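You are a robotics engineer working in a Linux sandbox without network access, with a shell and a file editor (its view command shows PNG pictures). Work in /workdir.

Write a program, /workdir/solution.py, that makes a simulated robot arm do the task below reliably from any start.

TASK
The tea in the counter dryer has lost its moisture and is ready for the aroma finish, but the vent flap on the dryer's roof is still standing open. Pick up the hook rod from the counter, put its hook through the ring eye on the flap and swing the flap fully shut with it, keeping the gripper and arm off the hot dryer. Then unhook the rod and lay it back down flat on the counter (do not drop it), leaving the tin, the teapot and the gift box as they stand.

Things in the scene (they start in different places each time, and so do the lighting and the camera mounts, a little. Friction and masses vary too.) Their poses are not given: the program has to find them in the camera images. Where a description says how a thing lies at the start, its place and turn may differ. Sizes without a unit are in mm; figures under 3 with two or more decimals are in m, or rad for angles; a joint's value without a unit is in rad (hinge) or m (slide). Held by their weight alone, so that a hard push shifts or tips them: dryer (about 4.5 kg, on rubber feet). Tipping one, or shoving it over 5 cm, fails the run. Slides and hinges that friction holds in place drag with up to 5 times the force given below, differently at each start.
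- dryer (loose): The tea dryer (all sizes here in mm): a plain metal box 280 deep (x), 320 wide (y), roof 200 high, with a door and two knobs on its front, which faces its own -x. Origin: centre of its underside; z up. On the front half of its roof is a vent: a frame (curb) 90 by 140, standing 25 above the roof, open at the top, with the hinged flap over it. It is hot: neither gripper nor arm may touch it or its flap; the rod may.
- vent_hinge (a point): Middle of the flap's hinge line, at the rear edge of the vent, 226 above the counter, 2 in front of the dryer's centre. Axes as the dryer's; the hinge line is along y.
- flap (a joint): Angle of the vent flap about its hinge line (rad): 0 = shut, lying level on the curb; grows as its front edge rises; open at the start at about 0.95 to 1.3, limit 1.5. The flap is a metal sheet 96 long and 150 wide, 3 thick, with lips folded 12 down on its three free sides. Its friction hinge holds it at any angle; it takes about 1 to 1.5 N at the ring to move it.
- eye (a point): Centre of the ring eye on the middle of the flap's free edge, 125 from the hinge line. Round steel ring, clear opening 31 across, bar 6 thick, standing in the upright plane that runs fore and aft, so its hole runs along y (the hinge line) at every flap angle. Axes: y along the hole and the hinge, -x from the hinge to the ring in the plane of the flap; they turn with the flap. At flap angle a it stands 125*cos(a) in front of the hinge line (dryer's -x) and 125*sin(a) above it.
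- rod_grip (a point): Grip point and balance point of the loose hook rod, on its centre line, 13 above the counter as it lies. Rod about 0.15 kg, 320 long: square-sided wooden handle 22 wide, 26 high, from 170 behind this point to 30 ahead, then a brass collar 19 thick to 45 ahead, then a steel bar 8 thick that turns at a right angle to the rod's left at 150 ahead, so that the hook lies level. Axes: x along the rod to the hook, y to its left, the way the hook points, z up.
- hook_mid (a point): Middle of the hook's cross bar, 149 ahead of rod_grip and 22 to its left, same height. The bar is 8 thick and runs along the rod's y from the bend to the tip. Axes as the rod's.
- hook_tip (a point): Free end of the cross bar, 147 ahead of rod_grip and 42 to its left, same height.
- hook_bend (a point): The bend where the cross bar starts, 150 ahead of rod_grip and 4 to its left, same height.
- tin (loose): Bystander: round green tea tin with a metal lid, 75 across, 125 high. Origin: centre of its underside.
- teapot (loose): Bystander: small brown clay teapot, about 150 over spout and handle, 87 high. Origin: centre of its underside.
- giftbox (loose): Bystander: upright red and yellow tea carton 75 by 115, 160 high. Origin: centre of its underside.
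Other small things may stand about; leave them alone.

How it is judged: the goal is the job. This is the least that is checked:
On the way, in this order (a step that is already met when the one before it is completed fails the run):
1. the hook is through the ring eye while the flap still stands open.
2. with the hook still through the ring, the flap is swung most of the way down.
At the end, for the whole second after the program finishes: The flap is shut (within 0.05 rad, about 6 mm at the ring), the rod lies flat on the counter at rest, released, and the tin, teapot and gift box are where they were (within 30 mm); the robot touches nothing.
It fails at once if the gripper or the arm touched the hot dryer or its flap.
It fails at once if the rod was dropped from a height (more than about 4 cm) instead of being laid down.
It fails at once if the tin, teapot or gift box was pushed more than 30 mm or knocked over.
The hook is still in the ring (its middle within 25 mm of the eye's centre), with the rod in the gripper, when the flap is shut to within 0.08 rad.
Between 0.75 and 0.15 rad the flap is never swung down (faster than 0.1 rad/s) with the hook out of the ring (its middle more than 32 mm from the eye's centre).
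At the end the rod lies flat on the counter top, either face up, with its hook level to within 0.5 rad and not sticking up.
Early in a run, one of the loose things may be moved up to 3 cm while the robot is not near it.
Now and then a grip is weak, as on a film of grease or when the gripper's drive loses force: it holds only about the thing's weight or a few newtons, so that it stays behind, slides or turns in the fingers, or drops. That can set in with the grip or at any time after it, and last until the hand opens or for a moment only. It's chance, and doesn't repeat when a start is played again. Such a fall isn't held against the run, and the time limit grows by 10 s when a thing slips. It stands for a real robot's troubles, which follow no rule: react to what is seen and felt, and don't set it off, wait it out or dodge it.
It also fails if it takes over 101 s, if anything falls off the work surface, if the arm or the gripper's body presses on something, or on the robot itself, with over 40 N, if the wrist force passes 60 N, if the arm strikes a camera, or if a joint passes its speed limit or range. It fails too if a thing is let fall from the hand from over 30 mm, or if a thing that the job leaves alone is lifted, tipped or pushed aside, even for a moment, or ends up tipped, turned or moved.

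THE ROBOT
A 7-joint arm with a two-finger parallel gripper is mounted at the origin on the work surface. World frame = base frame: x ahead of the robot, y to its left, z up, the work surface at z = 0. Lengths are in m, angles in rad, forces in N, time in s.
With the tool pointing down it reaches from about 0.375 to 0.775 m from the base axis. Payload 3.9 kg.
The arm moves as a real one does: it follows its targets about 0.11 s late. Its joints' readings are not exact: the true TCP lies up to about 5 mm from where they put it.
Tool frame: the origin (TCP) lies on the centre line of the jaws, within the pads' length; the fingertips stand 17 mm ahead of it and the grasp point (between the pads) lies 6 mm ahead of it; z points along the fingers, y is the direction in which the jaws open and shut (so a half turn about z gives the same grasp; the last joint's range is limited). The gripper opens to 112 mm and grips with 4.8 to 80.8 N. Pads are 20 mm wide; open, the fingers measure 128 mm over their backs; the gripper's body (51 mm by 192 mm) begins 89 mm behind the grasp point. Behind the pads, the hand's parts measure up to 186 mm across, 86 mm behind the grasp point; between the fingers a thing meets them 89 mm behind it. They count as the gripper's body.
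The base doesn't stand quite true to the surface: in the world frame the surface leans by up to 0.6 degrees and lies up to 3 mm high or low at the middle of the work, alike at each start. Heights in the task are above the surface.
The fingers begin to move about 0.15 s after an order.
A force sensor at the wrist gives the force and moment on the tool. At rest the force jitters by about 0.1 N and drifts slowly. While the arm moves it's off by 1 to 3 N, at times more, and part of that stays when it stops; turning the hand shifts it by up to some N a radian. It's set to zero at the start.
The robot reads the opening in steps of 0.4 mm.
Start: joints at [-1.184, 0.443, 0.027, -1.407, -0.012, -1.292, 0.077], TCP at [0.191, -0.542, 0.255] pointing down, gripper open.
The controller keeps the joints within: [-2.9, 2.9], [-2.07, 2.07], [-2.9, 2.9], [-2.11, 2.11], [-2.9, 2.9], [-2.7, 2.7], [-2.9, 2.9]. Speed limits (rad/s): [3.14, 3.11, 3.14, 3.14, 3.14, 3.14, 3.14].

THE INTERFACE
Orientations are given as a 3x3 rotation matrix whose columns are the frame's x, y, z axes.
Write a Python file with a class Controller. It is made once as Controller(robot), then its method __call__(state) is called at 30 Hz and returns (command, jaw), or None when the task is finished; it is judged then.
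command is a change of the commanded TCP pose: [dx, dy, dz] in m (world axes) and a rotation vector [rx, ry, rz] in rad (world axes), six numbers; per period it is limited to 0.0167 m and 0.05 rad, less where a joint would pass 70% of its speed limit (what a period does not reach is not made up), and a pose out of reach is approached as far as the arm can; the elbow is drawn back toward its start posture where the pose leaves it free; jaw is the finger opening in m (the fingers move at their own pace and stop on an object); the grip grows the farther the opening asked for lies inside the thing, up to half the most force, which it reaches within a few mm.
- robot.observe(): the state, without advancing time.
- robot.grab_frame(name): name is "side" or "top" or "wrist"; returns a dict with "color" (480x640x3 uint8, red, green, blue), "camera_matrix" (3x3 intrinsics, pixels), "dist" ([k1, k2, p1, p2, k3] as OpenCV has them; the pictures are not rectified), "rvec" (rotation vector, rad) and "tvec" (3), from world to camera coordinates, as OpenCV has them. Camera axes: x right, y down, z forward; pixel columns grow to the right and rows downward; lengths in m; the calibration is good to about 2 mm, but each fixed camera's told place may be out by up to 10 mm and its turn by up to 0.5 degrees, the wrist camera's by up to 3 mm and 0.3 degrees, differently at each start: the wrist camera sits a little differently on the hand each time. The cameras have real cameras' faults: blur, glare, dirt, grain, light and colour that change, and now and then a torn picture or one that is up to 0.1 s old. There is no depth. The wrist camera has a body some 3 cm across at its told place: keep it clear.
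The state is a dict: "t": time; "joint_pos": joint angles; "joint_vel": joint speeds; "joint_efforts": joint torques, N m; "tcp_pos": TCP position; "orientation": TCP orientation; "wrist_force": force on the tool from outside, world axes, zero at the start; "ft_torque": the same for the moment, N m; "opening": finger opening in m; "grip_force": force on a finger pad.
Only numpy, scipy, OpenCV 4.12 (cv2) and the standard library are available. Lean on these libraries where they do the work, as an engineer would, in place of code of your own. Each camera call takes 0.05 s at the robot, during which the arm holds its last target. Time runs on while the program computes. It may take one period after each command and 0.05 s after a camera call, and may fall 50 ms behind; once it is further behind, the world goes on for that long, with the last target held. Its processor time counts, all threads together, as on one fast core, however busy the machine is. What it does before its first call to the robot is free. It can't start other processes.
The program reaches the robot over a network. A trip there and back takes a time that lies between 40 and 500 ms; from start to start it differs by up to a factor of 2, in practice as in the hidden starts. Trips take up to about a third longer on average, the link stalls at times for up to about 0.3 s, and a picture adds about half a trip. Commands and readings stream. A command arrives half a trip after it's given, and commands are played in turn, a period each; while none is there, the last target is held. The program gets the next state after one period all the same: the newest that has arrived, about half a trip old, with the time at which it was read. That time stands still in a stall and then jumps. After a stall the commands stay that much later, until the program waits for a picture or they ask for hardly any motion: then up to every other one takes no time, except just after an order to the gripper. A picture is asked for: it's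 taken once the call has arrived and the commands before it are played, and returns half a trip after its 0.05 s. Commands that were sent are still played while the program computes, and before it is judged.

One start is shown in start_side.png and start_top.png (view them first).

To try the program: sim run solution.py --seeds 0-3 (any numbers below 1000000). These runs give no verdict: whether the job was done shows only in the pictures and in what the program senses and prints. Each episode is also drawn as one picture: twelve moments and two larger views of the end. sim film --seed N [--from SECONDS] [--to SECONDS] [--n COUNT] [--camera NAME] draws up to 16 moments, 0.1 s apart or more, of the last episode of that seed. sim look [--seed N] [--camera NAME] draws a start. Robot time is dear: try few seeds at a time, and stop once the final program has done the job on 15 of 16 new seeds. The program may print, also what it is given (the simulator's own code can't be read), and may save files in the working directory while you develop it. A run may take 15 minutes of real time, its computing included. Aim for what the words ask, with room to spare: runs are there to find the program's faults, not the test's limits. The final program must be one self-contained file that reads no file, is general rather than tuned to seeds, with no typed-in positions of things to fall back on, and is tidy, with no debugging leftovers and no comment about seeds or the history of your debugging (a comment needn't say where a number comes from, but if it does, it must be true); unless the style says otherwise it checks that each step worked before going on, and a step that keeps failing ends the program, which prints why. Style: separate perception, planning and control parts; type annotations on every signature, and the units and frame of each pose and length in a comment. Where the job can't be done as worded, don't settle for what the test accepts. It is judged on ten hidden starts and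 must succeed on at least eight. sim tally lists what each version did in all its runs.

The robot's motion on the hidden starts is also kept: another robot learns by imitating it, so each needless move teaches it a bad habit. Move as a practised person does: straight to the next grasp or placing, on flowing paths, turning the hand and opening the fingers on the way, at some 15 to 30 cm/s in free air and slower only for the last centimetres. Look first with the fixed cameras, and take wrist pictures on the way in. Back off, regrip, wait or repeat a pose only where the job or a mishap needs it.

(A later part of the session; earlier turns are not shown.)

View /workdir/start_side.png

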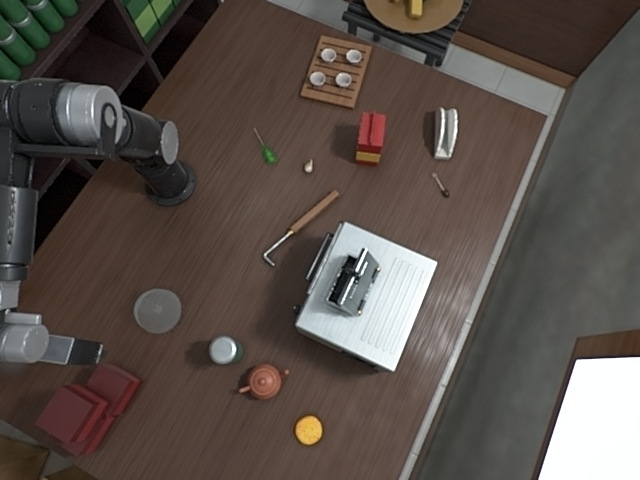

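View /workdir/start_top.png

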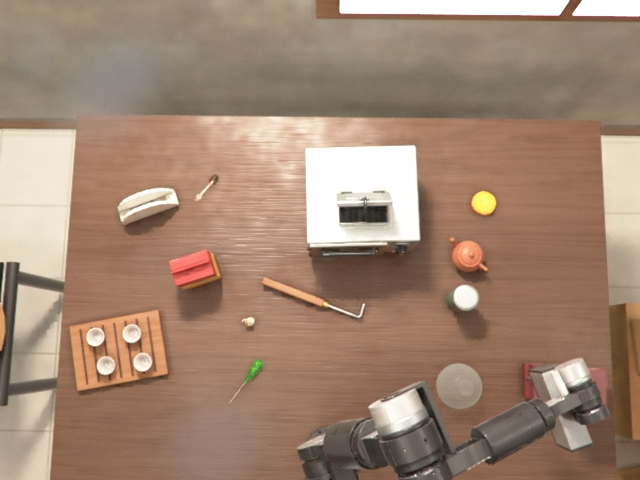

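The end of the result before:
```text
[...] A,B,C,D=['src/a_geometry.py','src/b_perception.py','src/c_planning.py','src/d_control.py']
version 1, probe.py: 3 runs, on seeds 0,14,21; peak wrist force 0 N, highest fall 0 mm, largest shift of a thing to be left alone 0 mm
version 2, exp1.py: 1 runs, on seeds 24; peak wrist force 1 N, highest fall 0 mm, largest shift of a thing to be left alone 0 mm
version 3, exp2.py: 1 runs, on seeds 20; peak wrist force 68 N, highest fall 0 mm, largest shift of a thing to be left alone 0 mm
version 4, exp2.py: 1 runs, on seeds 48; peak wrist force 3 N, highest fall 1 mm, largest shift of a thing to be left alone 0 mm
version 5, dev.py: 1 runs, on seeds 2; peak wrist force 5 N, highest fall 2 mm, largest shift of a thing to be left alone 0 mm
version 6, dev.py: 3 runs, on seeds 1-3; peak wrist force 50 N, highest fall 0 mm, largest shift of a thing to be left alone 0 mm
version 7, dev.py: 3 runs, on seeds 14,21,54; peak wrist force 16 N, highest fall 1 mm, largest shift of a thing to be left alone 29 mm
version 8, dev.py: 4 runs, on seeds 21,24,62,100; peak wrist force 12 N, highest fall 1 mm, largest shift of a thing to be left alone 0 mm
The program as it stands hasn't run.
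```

```bash
cd /workdir && ls; ls -t logs | head -20; for s in 14 54 21 62 24 100; do echo == $s; cat o$s.txt; done
```

```text
clut.py
coarse.py
data
dbg.py
dev.py
devtail.py
ed.py
exp1.py
exp2.py
exp2_tail.py
gap.py
kin.py
logs
looks
m.png
m2.png
mk.sh
o100.txt
o14.txt
o21.txt
o24.txt
o54.txt
o62.txt
pics
pics.py
plot.py
probe.py
show2.py
solution.py
src
start_side.png
start_top.png
stereo.py
t1.py
t2.py
t3.py
t4.py
t5.py
t6.py
t7.py
tri.py
trk.py
when.py
8_24558.pk
10_24555.pk
9_24557.pk
7_24556.pk
6_17892.pk
5_17888.pk
4_17889.pk
2_13795.pk
1_13798.pk
3_13797.pk
0_12635.pk
== 14
seed 14: ran (41.65 s, 1.38 s of it while the program computed)
  peaks (forces smoothed over 0.04 s; joint_speed as a share of its limit): {'wrist_N': 10.51, 'joint_speed': 0.48}
  printed:
    logs/6_17892.pk
      find_dryer 0.97
      find_rod 0.77
      fit_dryer [0.7836 0.0053 0.     0.2271] 0.99
      fit_lying_rod [ 0.5781 -0.026   0.013   1.6422] 0.79
      plan_grasp spot -0.07 tight True w 0.112 entry [-0.84 -0.55] final [-0.07  0.08]
      camera_error [ 0.0015  0.     -0.0021]
      find_rod 0.72
      fit_lying_rod [ 0.5841 -0.0344  0.0135  1.6348] 0.80
      find_dryer 0.28
      fit_dryer [0.7869 0.     0.0005 0.2191] 0.78
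      plan_grasp spot -0.07 tight True w 0.112 entry [-0.84 -0.55] final [-0.07  0.09]
      find_rod 0.77
      close look [-0.0025 -0.0039  0.001 ]
      plan_grasp spot 0.0 tight False w 0.112 entry [ 0. -0.] final [0.   0.01]
      find_rod 0.99
      fit_lying_rod [ 0.4915 -0.0451  0.0126  1.6369] 0.90
      find_dryer 0.16
      fit_dryer [ 0.7753 -0.0071 -0.0004  0.2047] 0.72
      plan_grasp spot 0.0 tight False w 0.112 entry [ 0. -0.] final [0.   0.02]
      rod_shift 0.0000 34
      rod_shift 0.0000 28
      find_dryer 0.46
      fit_dryer [ 0.7742 -0.0025 -0.0004  0.205 ] 0.85
      fit_flap [ 0.7735 -0.0011 -0.0009  0.2049] a=1.259 0.77
      swing True drag 5.5 delay 0.72 t 28.5
      find_dryer 0.95
      fit_dryer [ 0.7704 -0.0043 -0.0009  0.2208] 0.70
      fit_flap [ 0.7704 -0.0043 -0.0009  0.2193] a=0.056 0.83
      plan_lay_down held [ 0.      0.     -0.0105  0.     -0.0971  0.    ] lean 0.10
    Done: the flap is shut and the rod lies on the counter.
      fit_dryer [ 0.774   0.0001 -0.0009  0.2045] 0.52
      fit_flap [ 0.773  -0.0018 -0.0014  0.2048] a=0.003 0.79
      fit_dryer [ 0.7802  0.0175 -0.0009  0.2065] 0.59
      fit_flap [ 0.7803  0.0176 -0.0006  0.2064] a=0.242 0.28
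seed 14 drawn, picture: /workdir/pics/film_13_14.png
1 run
== 54
seed 54: ran (39.13 s, 1.42 s of it while the program computed)
  peaks (forces smoothed over 0.04 s; joint_speed as a share of its limit): {'wrist_N': 6.89, 'joint_speed': 0.39}
  printed:
    logs/4_17889.pk
      find_dryer 0.95
      find_rod 0.99
      fit_dryer [ 0.7563 -0.0544  0.      0.068 ] 0.97
      fit_lying_rod [ 0.5586 -0.0479  0.013   1.3814] 0.95
      plan_grasp spot -0.14 tight True w 0.112 entry [-0.42 -0.4 ] final [-0.14  0.06]
      camera_error [ 0.     -0.0022  0.0004]
      find_rod 0.98
      fit_lying_rod [ 0.5553 -0.0375  0.0125  1.3679] 0.90
      find_dryer 0.27
      fit_dryer [ 0.7504 -0.065  -0.0005  0.0478] 0.78
      plan_grasp spot -0.14 tight True w 0.112 entry [-0.42 -0.55] final [-0.14  0.06]
      find_rod 0.57
      close look [-0.0013 -0.0044 -0.0002]
      plan_grasp spot 0.0 tight True w 0.112 entry [-0.21 -0.2 ] final [0.   0.05]
      find_rod 0.99
      fit_lying_rod [ 0.4975 -0.0194  0.0115  1.3656] 0.95
      find_dryer 0.18
      fit_dryer [ 0.7508 -0.0739 -0.0015  0.0417] 0.96
      plan_grasp spot 0.0 tight True w 0.112 entry [-0.21 -0.4 ] final [0.   0.05]
      find_rod 0.61
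      close look [-0.0008 -0.0028 -0.0009]
      rod_shift -0.0075 24
      rod_shift -0.0005 16
      find_dryer 0.47
      fit_dryer [ 0.7521 -0.0742 -0.0024  0.0348] 0.97
      fit_flap [ 0.7521 -0.0729 -0.003   0.0392] a=1.233 0.66
      swing True drag 3.5 delay 0.51 t 26.9
      find_dryer 0.96
      fit_dryer [ 0.7435 -0.07   -0.003   0.0514] 0.74
      fit_flap [ 0.7411 -0.0699 -0.003   0.0444] a=0.050 0.74
      plan_lay_down held [-0.0075  0.     -0.0104  0.     -0.064   0.    ] lean 0.06
    Done: the flap is shut and the rod lies on the counter.
      fit_dryer [ 0.7515 -0.0729 -0.003   0.0356] 0.53
      fit_flap [ 0.7503 -0.0736 -0.0034  0.0374] a=0.009 0.85
      fit_dryer [ 0.7506 -0.076  -0.003   0.0384] 0.47
      fit_flap [ 0.7498 -0.0751 -0.0036  0.0403] a=0.043 0.53
seed 54 drawn, picture: /workdir/pics/film_12_54.png
1 run
== 21
seed 21: ran (34.14 s, 1.11 s of it while the program computed)
  peaks (forces smoothed over 0.04 s; joint_speed as a share of its limit): {'wrist_N': 12.4, 'joint_speed': 0.4}
  printed:
    logs/8_24558.pk
      find_dryer 0.97
      find_rod 0.94
      fit_dryer [ 0.7609  0.0975  0.     -0.2463] 0.99
      fit_lying_rod [ 0.5663  0.2077  0.013  -1.9447] 0.93
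      plan_grasp gap 0.018 spot 0.12 tight True w 0.112 entry [-0.21  0.2 ] final [ 0.12 -0.06]
      camera_error [-0.0016 -0.0002 -0.0036]
      find_rod 0.99
      fit_lying_rod [ 0.5553  0.1983  0.0086 -1.9471] 0.94
      find_dryer 0.19
      fit_dryer [ 0.774   0.0984 -0.0044 -0.2536] 0.96
      plan_grasp gap 0.018 spot 0.12 tight True w 0.100 entry [ 0. -0.] final [ 0.12 -0.03]
      find_rod 0.48
      close look [ 0.0001 -0.0016 -0.    ]
      plan_drag [-0.0639 -0.0795  0.    ]
      plan_grasp gap 0.017 spot 0.0 tight False w 0.088 entry [ 0. -0.] final [0. 0.]
      find_rod 0.62
      close look [ 0.0023  0.0016 -0.0001]
      rod_shift 0.0005 40
      rod_shift 0.0003 20
      find_dryer 0.40
      fit_dryer [ 0.771   0.0836 -0.0045 -0.2579] 0.96
      fit_flap [ 0.7707  0.084  -0.0052 -0.2551] a=1.177 0.68
      swing True drag 5.1 delay 0.62 t 26.6
      find_dryer 0.96
      fit_dryer [ 0.7636  0.0816 -0.0052 -0.2426] 0.92
      fit_flap [ 0.762   0.082  -0.0052 -0.2471] a=0.012 0.81
      plan_lay_down held [ 0.0005  0.     -0.0098  0.     -0.1519  0.    ] lean 0.15
    Done: the flap is shut and the rod lies on the counter.
seed 21 drawn, picture: /workdir/pics/film_17_21.png
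1 run
== 62
seed 62: ran (23.91 s, 0.68 s of it while the program computed)
  peaks (forces smoothed over 0.04 s; joint_speed as a share of its limit): {'wrist_N': 10.15, 'joint_speed': 0.34}
  printed:
    logs/9_24557.pk
      find_dryer 0.98
      find_rod 0.98
      fit_dryer [ 0.7412 -0.0393  0.     -0.1254] 0.99
      fit_lying_rod [ 0.4442  0.0365  0.013  -0.2659] 0.94
      plan_grasp gap 0.029 spot 0.0 tight False w 0.088 entry [-0. -0.] final [0. 0.]
      camera_error [ 0.0018 -0.0011 -0.0009]
      find_rod 1.00
      fit_lying_rod [ 0.4415  0.0422  0.0124 -0.2711] 0.96
      find_dryer 0.12
      fit_dryer [ 0.7599 -0.0479 -0.0006 -0.137 ] 0.65
      plan_grasp gap 0.040 spot 0.0 tight False w 0.088 entry [ 0. -0.] final [ 0. -0.]
      rod_shift 0.0008 16
      rod_shift 0.0013 16
      find_dryer 0.46
      fit_dryer [ 0.7625 -0.0398 -0.0006 -0.1384] 0.94
      fit_flap [ 0.7627 -0.0391 -0.0009 -0.1377] a=1.060 0.61
      swing True drag 5.8 delay 0.46 t 17.2
      find_dryer 0.97
      fit_dryer [ 0.7526 -0.0398 -0.0009 -0.1248] 0.98
      fit_flap [ 0.7526 -0.0395 -0.0009 -0.1275] a=0.019 0.68
      plan_lay_down held [ 0.0008  0.     -0.0105  0.     -0.1972  0.    ] lean 0.19
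    Done: the flap is shut and the rod lies on the counter.
seed 62 drawn, picture: /workdir/pics/film_14_62.png
1 run
== 24
seed 24: ran (6.33 s, 0.95 s of it while the program computed)
  peaks (forces smoothed over 0.04 s; joint_speed as a share of its limit): {'wrist_N': 1.04, 'joint_speed': 0.29}
  printed:
    logs/7_24556.pk
      find_dryer 0.99
      find_rod 0.95
      fit_dryer [0.7115 0.0495 0.     0.0017] 0.99
      fit_lying_rod [ 0.5217  0.0027  0.013  -1.612 ] 0.93
      plan_grasp gap 0.019 spot 0.12 tight True w 0.112 entry [-0.21  0.55] final [ 0.12 -0.07]
      camera_error [-0.0025 -0.0029 -0.0013]
      find_rod 0.96
      fit_lying_rod [ 0.559  -0.0125  0.0101 -1.6209] 0.90
      find_dryer 0.19
      fit_dryer [ 0.7244  0.0357 -0.0029  0.0117] 0.82
      plan_grasp None
    Stopped: the rod cannot be reached without touching the dryer.
seed 24 drawn, picture: /workdir/pics/film_15_24.png
1 run
== 100
seed 100: ran (25.19 s, 0.69 s of it while the program computed)
  peaks (forces smoothed over 0.04 s; joint_speed as a share of its limit): {'wrist_N': 4.07, 'joint_speed': 0.44}
  printed:
    logs/10_24555.pk
      find_dryer 0.98
      find_rod 0.98
      fit_dryer [ 0.6979 -0.0372  0.     -0.2765] 0.99
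      fit_lying_rod [0.4322 0.0721 0.013  1.2021] 0.96
      plan_grasp gap 0.017 spot 0.0 tight False w 0.112 entry [ 0. -0.] final [0.   0.01]
      camera_error [ 0.0018 -0.0007 -0.0018]
      find_rod 0.99
      fit_lying_rod [0.4414 0.0895 0.0108 1.1843] 0.95
      find_dryer 0.14
      fit_dryer [ 0.6879 -0.0144 -0.0022 -0.2726] 0.94
      plan_grasp gap 0.017 spot 0.0 tight True w 0.100 entry [-0. -0.] final [0.   0.04]
      find_rod 0.62
      close look [-0.0011 -0.0011  0.    ]
      rod_shift -0.0005 39
      rod_shift 0.0000 29
      find_dryer 0.45
      fit_dryer [ 0.6879 -0.0141 -0.0022 -0.283 ] 0.97
      fit_flap [ 0.6879 -0.0137 -0.0027 -0.2824] a=1.294 0.76
      swing True drag 1.9 delay 0.52 t 17.8
      find_dryer 0.97
      fit_dryer [ 0.68   -0.0172 -0.0027 -0.2663] 0.87
      fit_flap [ 0.6801 -0.017  -0.0027 -0.2693] a=0.002 0.39
      plan_lay_down held [-0.0005  0.     -0.0105  0.     -0.0243  0.    ] lean 0.02
    Done: the flap is shut and the rod lies on the counter.
seed 100 drawn, picture: /workdir/pics/film_16_100.png
1 run
```

```bash
cd /workdir && sim film --seed 14 --n 16 --camera top; sim film --seed 54 --n 16 --camera top; sim --help; ls pics | tail -30
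```

```text
picture: /workdir/pics/part_11_14.png
picture: /workdir/pics/part_12_54.png
usage: sim [-h] {run,look,film,tally} ...

positional arguments:
  {run,look,film,tally}

options:
  -h, --help            show this help message and exit
film_10_3.png
film_11_21.png
film_12_54.png
film_13_14.png
film_14_62.png
film_15_24.png
film_16_100.png
film_17_21.png
film_4_24.png
film_5_20.png
film_6_48.png
film_7_2.png
look_1.png
look_2.png
look_3.png
look_4.png
look_53.png
part_0_24.png
part_10_1.png
part_11_14.png
part_12_54.png
part_1_24.png
part_2_20.png
part_3_3.png
part_4_3.png
part_5_1.png
part_6_14.png
part_7_54.png
part_8_21.png
part_9_2.png
```

View /workdir/pics/part_11_14.png

View /workdir/pics/part_12_54.png

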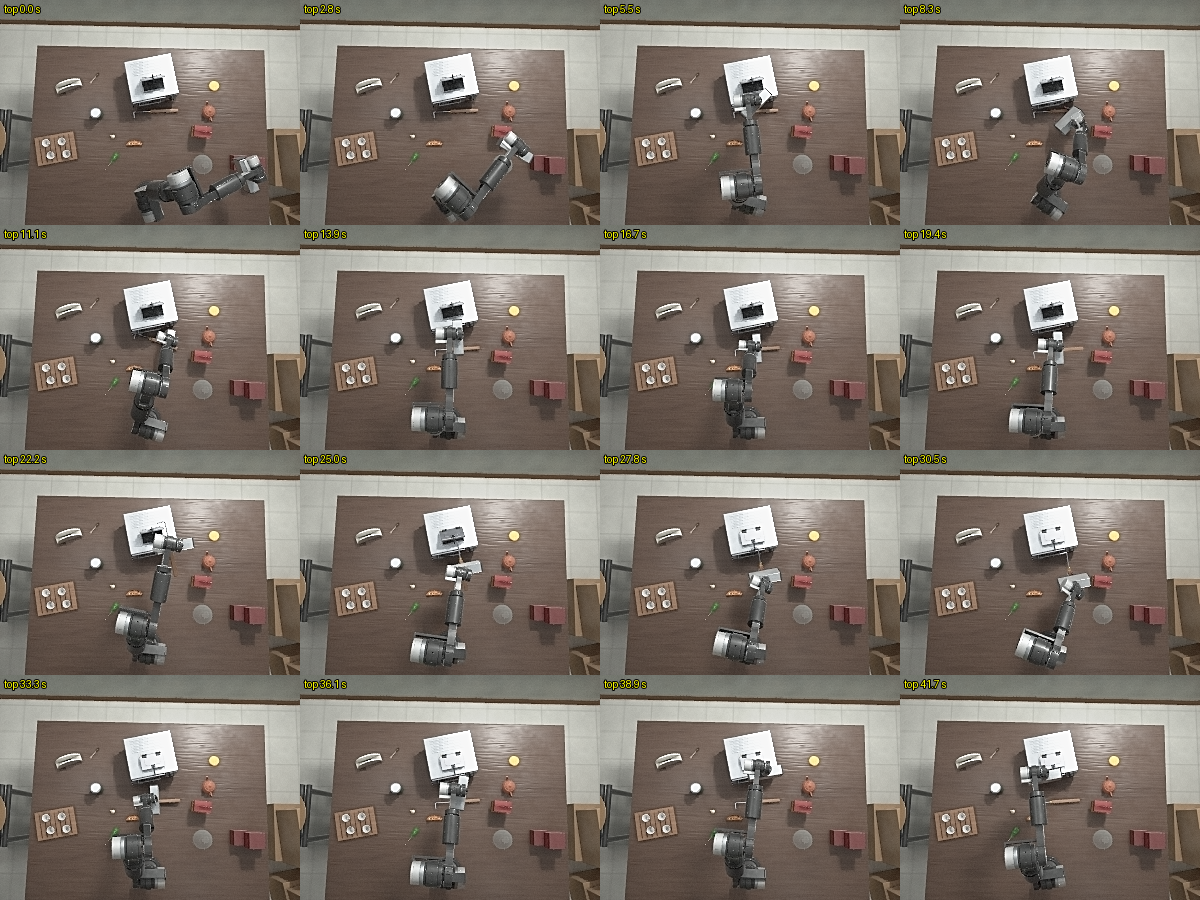

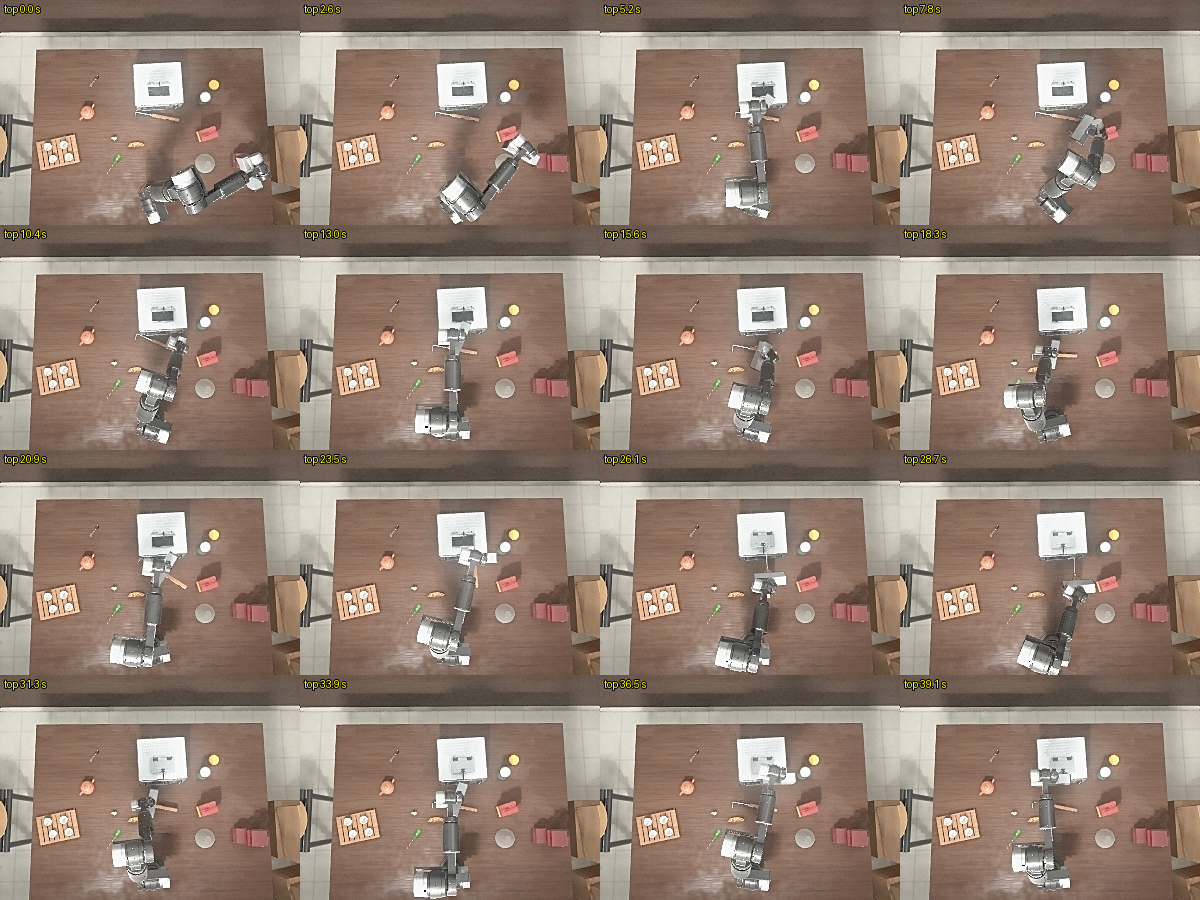

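```bash
cd /workdir && python3 -c "
import cv2,numpy as np
o=[]
for f in ('pics/part_11_14.png','pics/part_12_54.png'):
    im=cv2.imread(f);T=[im[r*225:(r+1)*225,c*300:(c+1)*300] for r in range(4) for c in range(4)]
    o.append(np.hstack([cv2.resize(x[40:190,40:260],None,fx=2.5,fy=2.5,interpolation=cv2.INTER_CUBIC) for x in (T[0],T[15],np.clip(cv2.absdiff(T[0],T[15])*2.,0,255).astype(np.uint8))]))
cv2.imwrite('m.png',np.vstack(o))"
```

View /workdir/m.png

View /workdir/pics/film_11_21.png

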